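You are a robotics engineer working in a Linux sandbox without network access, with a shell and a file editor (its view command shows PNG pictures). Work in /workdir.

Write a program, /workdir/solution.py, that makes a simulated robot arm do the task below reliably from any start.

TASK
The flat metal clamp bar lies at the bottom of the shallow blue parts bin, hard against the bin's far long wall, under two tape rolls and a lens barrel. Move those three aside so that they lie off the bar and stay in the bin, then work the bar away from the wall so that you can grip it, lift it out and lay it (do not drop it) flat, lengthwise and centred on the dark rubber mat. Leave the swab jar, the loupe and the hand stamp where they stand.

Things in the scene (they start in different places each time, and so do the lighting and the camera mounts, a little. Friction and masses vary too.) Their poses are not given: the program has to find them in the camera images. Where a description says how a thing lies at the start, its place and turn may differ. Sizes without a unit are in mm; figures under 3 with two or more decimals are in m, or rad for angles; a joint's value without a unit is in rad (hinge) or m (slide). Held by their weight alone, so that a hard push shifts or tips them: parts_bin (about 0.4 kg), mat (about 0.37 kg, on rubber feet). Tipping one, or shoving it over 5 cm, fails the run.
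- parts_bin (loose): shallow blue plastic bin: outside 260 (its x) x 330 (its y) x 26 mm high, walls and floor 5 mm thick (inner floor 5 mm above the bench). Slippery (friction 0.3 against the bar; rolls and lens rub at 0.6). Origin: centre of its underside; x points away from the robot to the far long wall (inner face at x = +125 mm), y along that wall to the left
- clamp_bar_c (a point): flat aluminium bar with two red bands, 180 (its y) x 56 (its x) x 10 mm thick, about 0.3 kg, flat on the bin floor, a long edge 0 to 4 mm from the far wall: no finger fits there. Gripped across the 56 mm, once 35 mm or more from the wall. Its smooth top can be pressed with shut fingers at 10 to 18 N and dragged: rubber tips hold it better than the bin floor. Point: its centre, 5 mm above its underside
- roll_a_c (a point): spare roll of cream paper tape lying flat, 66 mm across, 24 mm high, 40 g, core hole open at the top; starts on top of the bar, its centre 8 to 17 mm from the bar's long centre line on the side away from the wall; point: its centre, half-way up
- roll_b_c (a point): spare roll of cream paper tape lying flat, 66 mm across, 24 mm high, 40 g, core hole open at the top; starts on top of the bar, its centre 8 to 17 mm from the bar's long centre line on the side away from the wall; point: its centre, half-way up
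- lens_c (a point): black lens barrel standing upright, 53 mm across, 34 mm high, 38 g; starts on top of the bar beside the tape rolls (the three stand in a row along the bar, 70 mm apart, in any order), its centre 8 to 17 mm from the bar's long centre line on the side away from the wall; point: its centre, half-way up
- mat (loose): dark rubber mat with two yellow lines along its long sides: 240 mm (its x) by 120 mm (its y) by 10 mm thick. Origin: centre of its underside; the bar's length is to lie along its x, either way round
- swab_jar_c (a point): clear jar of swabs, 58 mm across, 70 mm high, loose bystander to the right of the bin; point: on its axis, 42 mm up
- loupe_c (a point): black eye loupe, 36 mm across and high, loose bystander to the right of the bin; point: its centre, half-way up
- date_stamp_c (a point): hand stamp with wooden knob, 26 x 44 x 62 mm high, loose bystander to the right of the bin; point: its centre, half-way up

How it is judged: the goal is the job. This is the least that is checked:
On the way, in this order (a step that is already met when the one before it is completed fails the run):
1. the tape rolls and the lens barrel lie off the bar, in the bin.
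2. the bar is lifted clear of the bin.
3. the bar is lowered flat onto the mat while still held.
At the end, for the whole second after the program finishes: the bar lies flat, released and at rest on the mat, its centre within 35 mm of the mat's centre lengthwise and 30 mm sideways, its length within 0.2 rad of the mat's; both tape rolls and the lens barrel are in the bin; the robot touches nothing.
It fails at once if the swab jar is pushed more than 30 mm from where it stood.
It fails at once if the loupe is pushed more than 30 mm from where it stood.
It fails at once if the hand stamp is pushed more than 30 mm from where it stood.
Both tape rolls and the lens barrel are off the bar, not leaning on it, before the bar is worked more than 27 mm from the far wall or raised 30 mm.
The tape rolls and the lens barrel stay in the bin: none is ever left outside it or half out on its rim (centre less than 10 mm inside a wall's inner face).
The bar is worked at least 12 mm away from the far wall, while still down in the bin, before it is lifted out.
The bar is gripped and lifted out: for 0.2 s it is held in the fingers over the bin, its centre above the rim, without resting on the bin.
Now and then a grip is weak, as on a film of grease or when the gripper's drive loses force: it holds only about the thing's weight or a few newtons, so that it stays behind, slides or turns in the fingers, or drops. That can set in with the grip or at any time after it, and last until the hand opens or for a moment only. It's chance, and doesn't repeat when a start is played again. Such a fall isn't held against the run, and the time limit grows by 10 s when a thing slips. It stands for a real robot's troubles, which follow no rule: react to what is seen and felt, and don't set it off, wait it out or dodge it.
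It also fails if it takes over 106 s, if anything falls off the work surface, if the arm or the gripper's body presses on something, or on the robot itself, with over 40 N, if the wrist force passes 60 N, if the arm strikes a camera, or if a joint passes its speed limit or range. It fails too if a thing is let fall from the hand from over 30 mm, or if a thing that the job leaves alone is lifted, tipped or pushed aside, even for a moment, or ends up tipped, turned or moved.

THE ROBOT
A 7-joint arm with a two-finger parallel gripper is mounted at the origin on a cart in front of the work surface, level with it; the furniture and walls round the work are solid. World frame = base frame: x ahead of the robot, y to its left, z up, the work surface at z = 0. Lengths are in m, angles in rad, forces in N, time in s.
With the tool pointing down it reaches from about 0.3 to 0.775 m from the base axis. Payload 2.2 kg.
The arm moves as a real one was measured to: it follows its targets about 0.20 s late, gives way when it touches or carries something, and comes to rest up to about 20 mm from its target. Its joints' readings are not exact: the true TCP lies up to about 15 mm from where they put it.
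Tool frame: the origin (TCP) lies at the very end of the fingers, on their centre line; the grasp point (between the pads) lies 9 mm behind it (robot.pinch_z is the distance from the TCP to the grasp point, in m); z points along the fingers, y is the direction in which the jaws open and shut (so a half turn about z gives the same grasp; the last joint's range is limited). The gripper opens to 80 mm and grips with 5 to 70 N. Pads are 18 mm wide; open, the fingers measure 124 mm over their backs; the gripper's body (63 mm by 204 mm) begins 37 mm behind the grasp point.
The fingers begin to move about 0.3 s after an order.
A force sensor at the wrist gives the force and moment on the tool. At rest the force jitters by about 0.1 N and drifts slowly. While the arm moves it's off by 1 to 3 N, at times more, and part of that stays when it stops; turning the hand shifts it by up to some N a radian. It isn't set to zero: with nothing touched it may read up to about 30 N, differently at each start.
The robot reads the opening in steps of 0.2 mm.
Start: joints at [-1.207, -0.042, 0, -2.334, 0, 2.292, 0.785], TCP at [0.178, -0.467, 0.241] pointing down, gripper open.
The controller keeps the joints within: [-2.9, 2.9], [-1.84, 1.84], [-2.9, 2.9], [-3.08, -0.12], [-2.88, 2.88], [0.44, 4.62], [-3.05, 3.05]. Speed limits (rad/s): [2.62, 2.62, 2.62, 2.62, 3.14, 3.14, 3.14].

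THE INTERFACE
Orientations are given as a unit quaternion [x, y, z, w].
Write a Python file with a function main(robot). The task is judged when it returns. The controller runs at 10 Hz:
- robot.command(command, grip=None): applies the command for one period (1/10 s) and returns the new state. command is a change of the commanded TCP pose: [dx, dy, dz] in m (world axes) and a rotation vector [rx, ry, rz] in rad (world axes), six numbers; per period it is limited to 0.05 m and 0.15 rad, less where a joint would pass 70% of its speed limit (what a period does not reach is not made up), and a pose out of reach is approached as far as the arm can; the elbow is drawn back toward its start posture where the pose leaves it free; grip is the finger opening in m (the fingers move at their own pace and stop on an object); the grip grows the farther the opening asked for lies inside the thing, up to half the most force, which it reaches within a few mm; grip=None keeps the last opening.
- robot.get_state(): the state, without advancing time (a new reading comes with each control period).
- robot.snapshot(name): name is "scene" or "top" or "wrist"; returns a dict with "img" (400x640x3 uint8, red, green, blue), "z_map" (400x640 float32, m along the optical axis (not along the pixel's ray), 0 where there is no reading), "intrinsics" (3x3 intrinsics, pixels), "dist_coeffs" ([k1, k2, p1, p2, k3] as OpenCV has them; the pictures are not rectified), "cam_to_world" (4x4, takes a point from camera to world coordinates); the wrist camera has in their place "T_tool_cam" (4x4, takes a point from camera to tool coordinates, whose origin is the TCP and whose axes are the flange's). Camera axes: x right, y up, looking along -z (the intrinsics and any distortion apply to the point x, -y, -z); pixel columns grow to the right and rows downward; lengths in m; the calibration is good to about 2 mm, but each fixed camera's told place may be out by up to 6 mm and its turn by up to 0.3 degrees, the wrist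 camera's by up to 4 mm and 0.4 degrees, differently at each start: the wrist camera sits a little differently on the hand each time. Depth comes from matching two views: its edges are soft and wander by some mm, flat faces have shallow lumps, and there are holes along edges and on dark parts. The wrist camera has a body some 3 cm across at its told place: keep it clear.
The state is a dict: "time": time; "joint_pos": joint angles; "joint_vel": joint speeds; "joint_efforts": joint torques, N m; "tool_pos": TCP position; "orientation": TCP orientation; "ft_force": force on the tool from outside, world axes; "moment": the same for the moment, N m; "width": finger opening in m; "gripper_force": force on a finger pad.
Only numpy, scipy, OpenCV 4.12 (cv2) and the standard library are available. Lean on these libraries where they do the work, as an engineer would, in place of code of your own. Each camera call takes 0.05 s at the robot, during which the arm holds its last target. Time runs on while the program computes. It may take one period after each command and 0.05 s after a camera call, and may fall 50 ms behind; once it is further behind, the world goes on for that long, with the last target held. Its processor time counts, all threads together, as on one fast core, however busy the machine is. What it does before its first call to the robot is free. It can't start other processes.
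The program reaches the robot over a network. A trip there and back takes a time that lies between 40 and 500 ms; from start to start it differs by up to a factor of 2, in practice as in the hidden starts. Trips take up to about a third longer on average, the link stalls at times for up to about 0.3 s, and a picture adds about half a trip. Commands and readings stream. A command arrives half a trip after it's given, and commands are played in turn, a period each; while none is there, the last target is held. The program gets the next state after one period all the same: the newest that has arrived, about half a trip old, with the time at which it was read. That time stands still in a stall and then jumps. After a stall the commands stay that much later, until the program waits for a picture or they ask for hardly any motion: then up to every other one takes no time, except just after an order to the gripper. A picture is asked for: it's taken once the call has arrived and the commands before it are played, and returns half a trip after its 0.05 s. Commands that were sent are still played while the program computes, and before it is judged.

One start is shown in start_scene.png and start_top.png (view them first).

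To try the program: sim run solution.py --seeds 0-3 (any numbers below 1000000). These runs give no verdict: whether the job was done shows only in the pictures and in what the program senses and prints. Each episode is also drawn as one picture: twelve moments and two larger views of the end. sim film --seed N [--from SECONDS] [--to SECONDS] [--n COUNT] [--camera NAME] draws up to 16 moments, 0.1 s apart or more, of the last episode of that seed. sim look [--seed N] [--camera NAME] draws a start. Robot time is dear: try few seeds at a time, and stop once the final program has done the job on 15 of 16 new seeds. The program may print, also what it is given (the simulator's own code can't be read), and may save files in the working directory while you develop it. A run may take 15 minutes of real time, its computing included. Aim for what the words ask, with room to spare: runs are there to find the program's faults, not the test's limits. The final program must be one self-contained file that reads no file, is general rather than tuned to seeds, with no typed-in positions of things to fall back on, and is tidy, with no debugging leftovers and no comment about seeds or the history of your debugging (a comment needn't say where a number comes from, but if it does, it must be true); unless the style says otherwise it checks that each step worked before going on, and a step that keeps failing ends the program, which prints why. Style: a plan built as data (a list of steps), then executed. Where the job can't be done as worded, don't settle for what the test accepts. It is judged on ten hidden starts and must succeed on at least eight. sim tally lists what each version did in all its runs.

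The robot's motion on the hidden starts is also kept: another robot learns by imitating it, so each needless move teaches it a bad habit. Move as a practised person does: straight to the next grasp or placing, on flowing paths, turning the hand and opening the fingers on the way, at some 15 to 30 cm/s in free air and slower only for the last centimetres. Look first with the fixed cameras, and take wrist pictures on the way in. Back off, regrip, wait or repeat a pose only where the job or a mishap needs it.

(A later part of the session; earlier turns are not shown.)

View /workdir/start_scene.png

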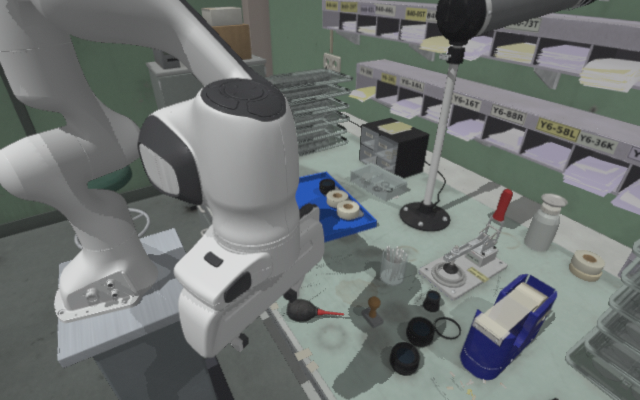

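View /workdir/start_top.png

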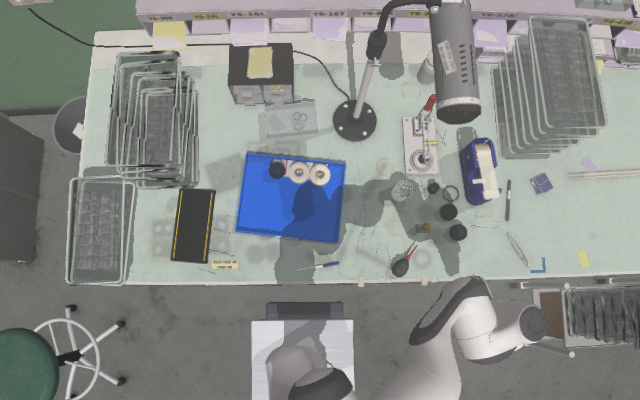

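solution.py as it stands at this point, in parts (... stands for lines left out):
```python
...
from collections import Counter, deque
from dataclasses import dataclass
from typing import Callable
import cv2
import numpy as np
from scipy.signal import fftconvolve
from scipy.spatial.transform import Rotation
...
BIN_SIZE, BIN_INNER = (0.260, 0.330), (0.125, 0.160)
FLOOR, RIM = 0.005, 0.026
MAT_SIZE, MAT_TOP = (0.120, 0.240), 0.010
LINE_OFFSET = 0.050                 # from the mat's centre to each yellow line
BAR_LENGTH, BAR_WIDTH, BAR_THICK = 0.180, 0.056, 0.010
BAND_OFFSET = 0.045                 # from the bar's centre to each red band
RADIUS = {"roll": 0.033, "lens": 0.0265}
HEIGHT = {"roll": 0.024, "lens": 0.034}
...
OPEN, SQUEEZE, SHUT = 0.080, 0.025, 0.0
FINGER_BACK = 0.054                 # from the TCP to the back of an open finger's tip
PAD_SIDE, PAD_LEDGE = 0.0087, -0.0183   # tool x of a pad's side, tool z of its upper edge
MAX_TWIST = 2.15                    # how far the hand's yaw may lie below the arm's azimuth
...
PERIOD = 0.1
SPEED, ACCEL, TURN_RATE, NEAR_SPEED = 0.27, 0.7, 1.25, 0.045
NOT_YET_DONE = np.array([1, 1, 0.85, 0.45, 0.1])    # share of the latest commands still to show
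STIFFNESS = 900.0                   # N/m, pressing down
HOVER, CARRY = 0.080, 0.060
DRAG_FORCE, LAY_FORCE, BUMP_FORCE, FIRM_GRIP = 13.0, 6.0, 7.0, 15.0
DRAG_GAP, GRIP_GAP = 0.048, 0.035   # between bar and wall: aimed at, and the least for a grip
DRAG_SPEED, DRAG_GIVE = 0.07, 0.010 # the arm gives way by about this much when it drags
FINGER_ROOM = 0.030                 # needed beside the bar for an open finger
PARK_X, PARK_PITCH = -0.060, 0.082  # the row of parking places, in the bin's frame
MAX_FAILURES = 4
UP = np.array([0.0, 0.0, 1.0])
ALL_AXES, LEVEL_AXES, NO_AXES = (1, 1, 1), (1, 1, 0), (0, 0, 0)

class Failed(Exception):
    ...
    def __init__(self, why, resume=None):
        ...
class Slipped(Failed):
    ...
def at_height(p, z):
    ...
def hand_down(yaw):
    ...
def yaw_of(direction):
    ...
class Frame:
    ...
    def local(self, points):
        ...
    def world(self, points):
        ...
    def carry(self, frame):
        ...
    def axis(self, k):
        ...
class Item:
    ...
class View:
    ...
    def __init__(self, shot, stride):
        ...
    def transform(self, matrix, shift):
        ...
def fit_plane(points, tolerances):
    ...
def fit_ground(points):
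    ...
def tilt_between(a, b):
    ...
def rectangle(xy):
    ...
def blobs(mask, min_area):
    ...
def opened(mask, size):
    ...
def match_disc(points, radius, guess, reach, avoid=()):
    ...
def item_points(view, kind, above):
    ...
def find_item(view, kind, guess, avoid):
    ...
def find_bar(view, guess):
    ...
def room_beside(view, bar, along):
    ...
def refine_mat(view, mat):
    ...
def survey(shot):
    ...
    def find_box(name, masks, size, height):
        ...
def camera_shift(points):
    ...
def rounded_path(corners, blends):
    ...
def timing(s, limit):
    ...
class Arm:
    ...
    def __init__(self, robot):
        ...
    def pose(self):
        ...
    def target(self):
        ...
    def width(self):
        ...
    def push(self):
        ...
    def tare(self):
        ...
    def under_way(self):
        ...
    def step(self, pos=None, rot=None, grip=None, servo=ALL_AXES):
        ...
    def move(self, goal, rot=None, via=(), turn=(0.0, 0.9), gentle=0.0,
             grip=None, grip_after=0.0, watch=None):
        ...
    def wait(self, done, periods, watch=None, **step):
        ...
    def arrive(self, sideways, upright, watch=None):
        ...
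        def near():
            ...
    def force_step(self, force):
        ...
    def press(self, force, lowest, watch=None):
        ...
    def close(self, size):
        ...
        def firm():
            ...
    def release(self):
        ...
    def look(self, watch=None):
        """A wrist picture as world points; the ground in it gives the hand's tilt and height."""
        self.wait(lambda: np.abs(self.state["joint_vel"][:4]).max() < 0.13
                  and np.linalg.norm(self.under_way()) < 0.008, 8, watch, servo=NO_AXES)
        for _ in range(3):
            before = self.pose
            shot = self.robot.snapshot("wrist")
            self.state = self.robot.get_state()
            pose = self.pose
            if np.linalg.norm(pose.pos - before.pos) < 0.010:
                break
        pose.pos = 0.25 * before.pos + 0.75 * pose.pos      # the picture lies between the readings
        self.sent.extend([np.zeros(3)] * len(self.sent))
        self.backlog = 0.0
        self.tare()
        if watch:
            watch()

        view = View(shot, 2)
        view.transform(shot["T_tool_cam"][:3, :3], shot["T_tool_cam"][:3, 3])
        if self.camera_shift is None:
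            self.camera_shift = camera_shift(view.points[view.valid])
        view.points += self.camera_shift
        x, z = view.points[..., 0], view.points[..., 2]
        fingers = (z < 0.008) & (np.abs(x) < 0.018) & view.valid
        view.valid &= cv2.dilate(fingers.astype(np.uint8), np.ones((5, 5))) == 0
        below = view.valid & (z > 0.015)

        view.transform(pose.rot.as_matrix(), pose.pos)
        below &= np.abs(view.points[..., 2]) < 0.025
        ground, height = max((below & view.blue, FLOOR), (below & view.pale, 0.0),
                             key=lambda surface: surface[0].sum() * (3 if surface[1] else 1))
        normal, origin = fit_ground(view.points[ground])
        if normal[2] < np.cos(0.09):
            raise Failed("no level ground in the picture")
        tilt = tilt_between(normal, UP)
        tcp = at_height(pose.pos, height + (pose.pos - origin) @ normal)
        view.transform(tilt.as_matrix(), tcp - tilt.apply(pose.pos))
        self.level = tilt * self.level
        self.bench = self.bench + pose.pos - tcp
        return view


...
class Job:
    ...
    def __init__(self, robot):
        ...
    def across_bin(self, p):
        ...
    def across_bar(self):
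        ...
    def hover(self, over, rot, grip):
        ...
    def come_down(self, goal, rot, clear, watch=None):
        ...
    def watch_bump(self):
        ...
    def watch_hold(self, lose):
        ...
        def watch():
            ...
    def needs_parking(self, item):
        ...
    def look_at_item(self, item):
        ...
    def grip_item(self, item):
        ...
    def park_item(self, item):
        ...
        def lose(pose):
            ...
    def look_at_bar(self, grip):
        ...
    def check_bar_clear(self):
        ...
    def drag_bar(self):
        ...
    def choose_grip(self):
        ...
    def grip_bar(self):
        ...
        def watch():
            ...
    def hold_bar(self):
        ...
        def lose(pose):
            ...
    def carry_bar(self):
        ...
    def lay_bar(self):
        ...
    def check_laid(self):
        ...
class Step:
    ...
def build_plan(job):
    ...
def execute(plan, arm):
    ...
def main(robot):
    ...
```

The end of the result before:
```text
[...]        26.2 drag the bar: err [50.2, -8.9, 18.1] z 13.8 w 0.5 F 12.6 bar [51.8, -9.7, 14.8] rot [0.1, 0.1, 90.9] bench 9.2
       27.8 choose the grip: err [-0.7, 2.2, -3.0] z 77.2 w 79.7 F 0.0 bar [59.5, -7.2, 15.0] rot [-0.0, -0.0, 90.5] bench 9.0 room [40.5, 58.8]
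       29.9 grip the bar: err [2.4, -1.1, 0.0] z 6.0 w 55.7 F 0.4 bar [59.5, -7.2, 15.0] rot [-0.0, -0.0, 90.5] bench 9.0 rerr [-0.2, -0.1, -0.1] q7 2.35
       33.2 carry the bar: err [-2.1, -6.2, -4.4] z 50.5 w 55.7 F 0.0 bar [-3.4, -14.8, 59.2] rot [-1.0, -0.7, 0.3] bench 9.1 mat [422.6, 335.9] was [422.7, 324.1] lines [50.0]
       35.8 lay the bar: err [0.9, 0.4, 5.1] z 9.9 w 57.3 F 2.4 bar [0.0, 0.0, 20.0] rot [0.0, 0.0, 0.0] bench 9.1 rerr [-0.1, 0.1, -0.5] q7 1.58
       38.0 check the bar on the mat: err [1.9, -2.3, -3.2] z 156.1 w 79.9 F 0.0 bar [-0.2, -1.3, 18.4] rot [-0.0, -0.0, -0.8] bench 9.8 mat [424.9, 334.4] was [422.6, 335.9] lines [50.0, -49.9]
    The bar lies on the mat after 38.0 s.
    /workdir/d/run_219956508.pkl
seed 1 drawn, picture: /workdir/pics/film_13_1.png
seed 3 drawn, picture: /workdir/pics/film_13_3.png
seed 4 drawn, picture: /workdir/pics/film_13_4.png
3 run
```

```bash
cd /workdir; python - <<'E'
exec(open('ed.py').read())
rep("DRAG_SPEED, DRAG_GIVE = 0.07, 0.010 # the arm gives way by about this much when it drags","DRAG_SPEED = 0.07\nDRAG_GIVE = 0.018                   # the arm gives way by about this much when it drags")
rep("""        pose.pos = 0.25 * before.pos + 0.75 * pose.pos      # the picture lies between the readings
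""","""        drift = pose.pos - before.pos
        pose.pos = pose.pos - 0.25 * drift      # the picture was taken between the two readings
""")
rep("""        self.bench = self.bench + pose.pos - tcp
""","""        trust = 1 / (1 + (drift[2] / 0.002) ** 2) if self.bench.any() else 1
        self.bench = self.bench + trust * (pose.pos - tcp)
""")
save()
E
cat > mk.sh <<'E'
# mk.sh name "{step:n}"
cat solution.py dbg.py > $1.py; cat >> $1.py <<X
_F=$2
_A={}
def FAULT(s,g):
    if _F.get(s.step)==s.n:
        del _F[s.step]; _A['t']=0; print('   INJECT',s.step,s.n); return s.r.get_state()['width']+0.006
    if 't' in _A:
        _A['t']+=1
        if _A['t']==3: del _A['t']; return 0.025
    return g
X
E
sh mk.sh fa "{'park item 1':3,'park item 3':1,'carry the bar':8}"; sh mk.sh fb "{'park item 2':4,'carry the bar':12}"; sh mk.sh fc "{'park item 1':6,'carry the bar':4,'lay the bar':1}"
sim run fa.py --seeds 5; sim run fb.py --seeds 6; sim run fc.py --seeds 7
```

```text
seed 5: ran (62.72 s, 0.36 s of it while the program computed)
  peaks (forces smoothed over 0.04 s; joint_speed as a share of its limit): {'wrist_N': 17.74, 'joint_speed': 0.46}
  printed:
        4.1 look at item 1: err [-1.4, -2.2, -3.1] z 108.4 w 79.9 F 0.0 lens [81.5, -70.1, 48.2] bench 7.5
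        6.2 grip item 1: err [2.0, -1.2, -0.9] z 32.3 w 50.3 F 0.1  rerr [-0.1, -0.0, 0.1] q7 2.35
       INJECT park item 1 3
        7.4 park item 1: err [35.6, -1.4, 13.7] z 37.5 w 42.2 F 1.5 
    7.4 s, park item 1: it slipped from the fingers
        9.2 look at item 1: err [-9.0, -3.1, -1.0] z 167.1 w 79.9 F 0.0 lens [-49.9, -74.6, 38.0] bench 7.6
       11.1 look at item 2: err [-1.1, -1.0, -1.6] z 78.1 w 79.9 F 0.0 roll [84.5, 1.3, 39.2] bench 7.9
       12.9 grip item 2: err [1.0, -1.2, -0.3] z 29.7 w 64.3 F 0.5  rerr [0.3, -0.1, 0.7] q7 2.39
       13.8 park item 2: err [96.2, -6.9, -4.6] z 36.5 w 48.5 F 0.3 
    13.8 s, park item 2: it slipped from the fingers
       15.9 look at item 2: err [-5.6, -3.0, -1.6] z 158.0 w 79.9 F 0.0 roll [9.9, -0.2, 29.3] bench 8.3
       18.0 grip item 2: err [0.0, -1.0, 1.0] z 20.0 w 64.3 F -0.1  rerr [0.2, -0.0, 0.4] q7 2.39
       19.6 park item 2: err [5.3, -1.5, -0.8] z 17.0 w 70.8 F 0.1 
       21.8 look at item 3: err [-5.3, -4.5, -0.4] z 79.5 w 79.9 F 0.0 roll [87.0, 70.3, 39.2] bench 8.4
       23.4 grip item 3: err [1.9, -0.8, -1.5] z 28.5 w 64.1 F -0.0  rerr [-0.2, 0.1, 0.9] q7 2.49
       INJECT park item 3 1
       24.5 park item 3: err [56.9, -5.9, 9.9] z 33.3 w 46.1 F -1.5 
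    24.5 s, park item 3: it slipped from the fingers
       26.5 look at item 3: err [-6.6, -0.7, -0.4] z 159.6 w 79.9 F 0.0 roll [12.0, 76.6, 29.1] bench 8.4
       28.6 grip item 3: err [2.1, 0.6, -0.4] z 18.6 w 64.1 F 0.1  rerr [-0.3, 0.1, -0.3] q7 2.55
       30.2 park item 3: err [7.4, -2.4, 0.9] z 17.4 w 68.7 F 0.7 
       32.5 look at the bar: err [-5.6, -2.0, -0.4] z 79.4 w 0.5 F 0.0 bar [98.7, 1.3, 14.9] rot [0.0, 0.0, 90.5] bench 8.5 room [1.8, 92.2]
       32.5 check that the bar is clear: err [-5.6, -2.0, -0.4] z 79.4 w 0.5 F 0.0 bar [98.7, 1.3, 14.9] rot [0.0, 0.0, 90.5] bench 8.5
       35.8 drag the bar: err [53.2, -3.6, 16.4] z 13.9 w 0.5 F 13.0 bar [53.5, 0.9, 14.9] rot [0.0, 0.0, 90.5] bench 8.5
       37.5 choose the grip: err [-0.4, 0.9, -0.8] z 79.0 w 79.9 F 0.0 bar [54.2, 1.5, 15.0] rot [0.1, 0.1, 90.4] bench 8.7 room [46.1, 47.1]
       39.6 grip the bar: err [2.4, -0.8, -1.4] z 4.6 w 55.7 F 0.6 bar [54.2, 1.5, 15.0] rot [0.1, 0.1, 90.4] bench 8.7 rerr [-0.2, -0.0, -0.4] q7 2.38
       INJECT carry the bar 8
       41.4 carry the bar: err [31.1, -67.8, -2.2] z 57.0 w 39.4 F 0.9 bar [30.1, -148.3, 26.0] rot [0.0, 0.0, 143.2] bench 8.7 mat [440.1, 231.8] was [440.1, 231.8] lines []
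    41.4 s, carry the bar: it slipped from the fingers
       43.3 choose the grip: err [-5.1, -5.1, 0.2] z 161.5 w 79.9 F 0.0 bar [-42.6, 149.2, 27.4] rot [-28.1, 14.2, -52.7] bench 7.5 room [inf, -11.1]
    43.3 s, choose the grip: no room for a finger beside the bar
       48.6 drag the bar: err [27.0, 16.7, 15.1] z 21.2 w 0.5 F 13.9 bar [-83.9, 119.2, 27.4] rot [-28.1, 14.2, -52.7] bench 7.5
       50.1 choose the grip: err [-5.4, -3.2, -1.5] z 78.9 w 79.9 F 0.0 bar [-86.0, 118.5, 14.9] rot [0.0, -0.0, -26.2] bench 7.1 room [18.7, 19.4]
    50.1 s, choose the grip: no room for a finger beside the bar
       53.7 drag the bar: err [-13.0, -16.4, 18.2] z 13.2 w 0.5 F 8.3 bar [-82.5, 125.7, 14.9] rot [0.0, -0.0, -26.2] bench 7.1
       55.6 choose the grip: err [-1.2, 2.1, -4.0] z 75.6 w 79.9 F 0.0 bar [-69.7, 141.3, 15.0] rot [-0.1, 0.1, -45.7] bench 7.4 room [31.8, -10.8]
    55.6 s, choose the grip: no room for a finger beside the bar
       59.6 drag the bar: err [32.5, 23.9, 14.7] z 13.2 w 0.5 F 15.1 bar [-84.9, 126.4, 15.0] rot [-0.1, 0.1, -45.7] bench 7.4
       61.2 choose the grip: err [-1.5, -3.6, -0.7] z 79.3 w 79.9 F 0.0 bar [-88.4, 124.9, 14.9] rot [0.0, -0.0, -28.9] bench 7.4 room [15.6, 7.4]
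    61.2 s, choose the grip: no room for a finger beside the bar
    Giving up: 'choose the grip' failed 4 times.
    /workdir/d/run_220244539.pkl
seed 5 drawn, picture: /workdir/pics/film_14_5.png
1 run
seed 6: ran (57.33 s, 0.29 s of it while the program computed)
  peaks (forces smoothed over 0.04 s; joint_speed as a share of its limit): {'wrist_N': 13.1, 'joint_speed': 0.42}
  printed:
        3.7 look at item 1: err [-1.7, -1.8, -3.2] z 108.7 w 79.9 F 0.0 lens [82.8, -44.2, 48.5] bench 7.1
        5.6 grip item 1: err [1.7, -1.1, 2.3] z 35.8 w 50.8 F 1.0  rerr [-0.1, -0.1, 0.2] q7 2.34
        7.4 park item 1: err [1.6, -0.2, 1.4] z 25.7 w 55.0 F -0.2 
        9.4 look at item 2: err [-5.7, -1.5, -0.6] z 78.0 w 79.9 F 0.0 roll [88.4, 26.3, 39.2] bench 8.5
       11.1 grip item 2: err [2.4, -0.8, 0.7] z 30.7 w 64.3 F 0.4  rerr [0.0, -0.1, 0.6] q7 2.41
       INJECT park item 2 4
       12.4 park item 2: err [8.9, -2.9, 9.1] z 27.6 w 45.4 F -0.7 
    12.4 s, park item 2: it slipped from the fingers
       15.0 look at item 3: err [-5.2, -3.3, -2.0] z 158.3 w 79.9 F 0.0 roll [80.7, 97.6, 39.2] bench 8.2
       17.0 grip item 3: err [2.3, -0.8, 2.5] z 32.5 w 63.4 F -0.7  rerr [0.4, -0.1, 0.6] q7 2.51
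       19.0 park item 3: err [3.0, -2.4, 1.1] z 21.4 w 71.1 F -0.0 
       21.1 look at the bar: err [-5.7, -0.7, -0.3] z 77.7 w 0.5 F 0.0 bar [96.2, 28.3, 13.2] rot [0.1, 0.1, 90.6] bench 10.2 room [2.1, 9.5]
       21.1 check that the bar is clear: err [-5.7, -0.7, -0.3] z 77.7 w 0.5 F 0.0 bar [96.2, 28.3, 13.2] rot [0.1, 0.1, 90.6] bench 10.2
    21.1 s, check that the bar is clear: a roll is still at the bar
       22.5 look at item 2: err [1.1, -0.0, 0.7] z 81.3 w 78.3 F 0.0 roll [25.9, 25.2, 29.3] bench 9.5
       24.2 grip item 2: err [-0.3, -1.2, 3.0] z 22.0 w 63.8 F -0.3  rerr [-0.3, -0.0, -0.1] q7 2.39
       24.8 park item 2: err [58.1, -10.7, -8.2] z 26.6 w 53.4 F 0.2 
    24.8 s, park item 2: it slipped from the fingers
       26.7 look at item 2: err [-5.7, 1.5, -1.4] z 159.5 w 79.9 F 0.0 roll [22.2, 26.0, 29.2] bench 8.6
       28.6 grip item 2: err [2.7, -1.7, 2.4] z 21.4 w 63.6 F -0.4  rerr [-0.2, -0.1, 0.0] q7 2.39
       29.4 park item 2: err [58.8, -10.2, -3.1] z 27.5 w 45.7 F -0.4 
    29.4 s, park item 2: it slipped from the fingers
       31.2 look at item 2: err [-5.9, 1.5, -1.5] z 158.8 w 79.9 F 0.0 roll [-7.5, 25.2, 29.2] bench 8.3
       33.2 grip item 2: err [1.9, -1.3, 2.8] z 21.8 w 63.4 F -0.4  rerr [-0.1, -0.1, -0.0] q7 2.39
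       34.7 park item 2: err [6.6, -2.0, 1.5] z 21.0 w 68.3 F 0.1 
       36.8 look at the bar: err [-5.4, -0.6, -0.6] z 79.4 w 0.5 F 0.0 bar [96.9, 28.3, 14.9] rot [0.1, 0.1, 90.2] bench 8.4 room [1.6, 90.1]
       36.8 check that the bar is clear: err [-5.4, -0.6, -0.6] z 79.4 w 0.5 F 0.0 bar [96.9, 28.3, 14.9] rot [0.1, 0.1, 90.2] bench 8.4
       39.3 drag the bar: err [42.0, -8.1, 15.2] z 13.9 w 0.5 F 12.2 bar [52.6, 28.2, 14.9] rot [0.1, 0.1, 90.2] bench 8.4
       40.6 choose the grip: err [-1.6, 0.7, -4.7] z 76.0 w 76.7 F 0.0 bar [54.2, 28.4, 15.0] rot [0.1, 0.1, 90.3] bench 7.6 room [43.3, 47.2]
       42.5 grip the bar: err [2.2, -0.3, 0.2] z 6.2 w 55.7 F 0.6 bar [54.2, 28.4, 15.0] rot [0.1, 0.1, 90.3] bench 7.6 rerr [-0.2, -0.0, -0.0] q7 2.39
       INJECT carry the bar 12
       44.6 carry the bar: err [-5.4, -104.0, 4.0] z 61.1 w 46.8 F 0.1 bar [20.1, -155.3, 26.0] rot [0.0, 0.0, 165.7] bench 7.6 mat [448.6, 362.6] was [448.6, 362.6] lines []
    44.6 s, carry the bar: it slipped from the fingers
       46.6 choose the grip: err [1.4, -3.0, -3.8] z 155.3 w 79.9 F 0.0 bar [-79.1, 209.7, 26.0] rot [-12.7, -4.9, -41.3] bench 8.5 room [inf, 76.4]
       49.2 grip the bar: err [2.2, -0.1, 2.6] z 19.9 w 55.5 F -1.3 bar [-79.1, 209.7, 26.0] rot [-12.7, -4.9, -41.3] bench 8.5 rerr [0.1, -0.2, 0.3] q7 2.32
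       51.7 carry the bar: err [-1.9, -5.6, -6.5] z 47.7 w 55.5 F 0.0 bar [-3.1, -17.5, 53.4] rot [0.4, -0.7, -0.8] bench 9.3 mat [451.4, 374.8] was [448.6, 362.6] lines [49.9]
       54.2 lay the bar: err [0.7, 0.4, 4.4] z 12.8 w 63.1 F 3.2 bar [0.0, 0.0, 20.0] rot [0.0, 0.0, 0.0] bench 9.3 rerr [-0.1, 0.1, -0.5] q7 1.77
       55.9 check the bar on the mat: err [2.2, -2.1, -3.4] z 156.3 w 79.9 F 0.0 bar [-2.0, -0.8, 18.4] rot [-0.1, -0.0, -0.3] bench 9.7 mat [454.3, 373.2] was [451.4, 374.8] lines [50.0, -50.0]
    The bar lies on the mat after 55.9 s.
    /workdir/d/run_220476750.pkl
seed 6 drawn, picture: /workdir/pics/film_15_6.png
1 run
seed 7: ran (54.93 s, 0.29 s of it while the program computed)
  peaks (forces smoothed over 0.04 s; joint_speed as a share of its limit): {'wrist_N': 15.95, 'joint_speed': 0.52}
  printed:
        4.0 look at item 1: err [-1.8, -2.7, -3.4] z 98.3 w 79.9 F 0.0 roll [87.4, -40.3, 39.1] bench 8.3
        5.8 grip item 1: err [0.9, -0.1, 2.7] z 32.7 w 64.1 F 0.5  rerr [-0.1, -0.1, -0.5] q7 2.42
       INJECT park item 1 6
        8.1 park item 1: err [5.1, -1.7, 5.6] z 26.3 w 68.3 F 5.1 
       10.0 look at item 2: err [-6.1, -3.1, -1.1] z 77.6 w 79.9 F 0.0 roll [83.0, 30.8, 38.9] bench 9.5
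       11.7 grip item 2: err [2.4, 0.1, 1.0] z 31.0 w 64.1 F -0.5  rerr [0.0, -0.1, 0.6] q7 2.46
       14.0 park item 2: err [2.9, -2.1, 0.4] z 19.5 w 71.8 F 0.1 
       16.3 look at item 3: err [-5.4, -4.8, -0.8] z 88.2 w 79.9 F 0.0 lens [90.2, 102.1, 48.0] bench 9.5
       18.2 grip item 3: err [2.4, -0.8, 1.4] z 34.4 w 50.8 F -0.1  rerr [-0.1, -0.0, 0.8] q7 2.55
       20.1 park item 3: err [1.8, -2.0, -0.0] z 23.4 w 54.8 F 0.5 
       22.0 look at the bar: err [-5.9, -3.0, -0.9] z 78.8 w 0.5 F 0.0 bar [97.6, 32.2, 14.8] rot [0.1, 0.1, 90.7] bench 9.8 room [3.3, 94.1]
       22.0 check that the bar is clear: err [-5.9, -3.0, -0.9] z 78.8 w 0.5 F 0.0 bar [97.6, 32.2, 14.8] rot [0.1, 0.1, 90.7] bench 9.8
    22.0 s, check that the bar is clear: a roll is still at the bar
       23.6 look at item 1: err [-3.4, -2.7, -0.0] z 80.1 w 79.9 F 0.0 roll [1.1, -54.3, 29.1] bench 9.6
       25.4 grip item 1: err [-1.2, 0.3, 3.0] z 22.0 w 63.8 F 0.4  rerr [-0.5, 0.0, -0.5] q7 2.32
       26.8 park item 1: err [8.3, -1.8, 1.1] z 21.0 w 67.8 F 0.5 
       28.8 look at the bar: err [-5.9, -1.5, -1.1] z 78.8 w 0.5 F 0.0 bar [97.6, 32.0, 14.8] rot [0.1, 0.2, 90.6] bench 9.8 room [3.3, 94.3]
       28.8 check that the bar is clear: err [-5.9, -1.5, -1.1] z 78.8 w 0.5 F 0.0 bar [97.6, 32.0, 14.8] rot [0.1, 0.2, 90.6] bench 9.8
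       32.1 drag the bar: err [42.7, -1.7, 17.5] z 13.0 w 0.5 F 14.0 bar [52.9, 31.5, 14.8] rot [0.1, 0.2, 90.6] bench 9.8
       33.5 choose the grip: err [-2.0, 0.0, -4.1] z 76.8 w 76.0 F 0.0 bar [50.5, 34.5, 15.0] rot [0.1, 0.0, 90.6] bench 8.8 room [49.7, 46.8]
       35.5 grip the bar: err [2.2, -0.9, 2.2] z 8.2 w 55.5 F 0.3 bar [50.5, 34.5, 15.0] rot [0.1, 0.0, 90.6] bench 8.8 rerr [0.5, -0.2, 0.6] q7 2.43
       INJECT carry the bar 4
       36.8 carry the bar: err [32.0, -49.6, -4.8] z 57.2 w 38.2 F 0.0 bar [91.8, -154.9, 26.0] rot [0.0, 0.0, 135.2] bench 8.8 mat [504.7, 258.4] was [504.7, 258.4] lines []
    36.8 s, carry the bar: it slipped from the fingers
       38.3 choose the grip: err [-6.5, -5.5, -0.2] z 160.0 w 79.9 F 0.0 bar [40.0, 140.6, 14.9] rot [-0.0, 0.0, 95.5] bench 8.7 room [58.7, 52.0]
       40.6 grip the bar: err [3.2, -0.8, 1.9] z 7.8 w 55.0 F 0.2 bar [40.0, 140.6, 14.9] rot [-0.0, 0.0, 95.5] bench 8.7 rerr [0.1, -0.2, 0.9] q7 2.51
       43.3 carry the bar: err [-5.5, -5.6, -1.6] z 52.7 w 54.8 F 0.0 bar [-3.5, -13.0, 58.8] rot [2.9, 16.3, -1.4] bench 9.3 mat [507.1, 267.1] was [504.7, 258.4] lines [50.0, -49.5]
       INJECT lay the bar 1
       44.3 lay the bar: err [-3.0, 4.5, -2.5] z 17.4 w 46.6 F 8.9 bar [-4.1, 3.6, 26.0] rot [0.0, 0.0, -0.1] bench 9.3 rerr [0.1, 0.6, -0.1] q7 2.10
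    44.3 s, lay the bar: it slipped from the fingers
       46.2 choose the grip: err [-1.4, -4.6, -1.3] z 157.3 w 79.9 F 0.0 bar [-100.8, 282.8, 18.3] rot [-0.0, -0.0, -7.3] bench 10.8 room [81.7, inf]
       48.4 grip the bar: err [1.3, 0.4, 3.0] z 12.3 w 55.0 F 0.5 bar [-100.8, 282.8, 18.3] rot [-0.0, -0.0, -7.3] bench 10.8 rerr [0.1, -0.4, -0.4] q7 1.53
       49.6 carry the bar: err [-3.7, -7.2, -4.5] z 51.4 w 55.0 F 0.0 bar [-1.0, -8.6, 57.2] rot [0.4, 16.0, 2.3] bench 9.9 mat [507.1, 267.1] was [507.1, 267.1] lines [50.0, -49.7]
       52.0 lay the bar: err [0.3, 2.0, 4.8] z 12.9 w 59.6 F 3.1 bar [0.0, 0.0, 20.0] rot [0.0, 0.0, 0.0] bench 9.9 rerr [0.4, 0.2, -0.3] q7 1.93
       53.5 check the bar on the mat: err [-2.0, -4.3, -0.3] z 158.8 w 79.9 F 0.0 bar [-2.9, 0.7, 18.4] rot [-0.0, -0.1, -0.8] bench 10.7 mat [511.7, 265.1] was [507.1, 267.1] lines [50.0, -49.5]
    The bar lies on the mat after 53.5 s.
    /workdir/d/run_220620670.pkl
seed 7 drawn, picture: /workdir/pics/film_16_7.png
1 run
```

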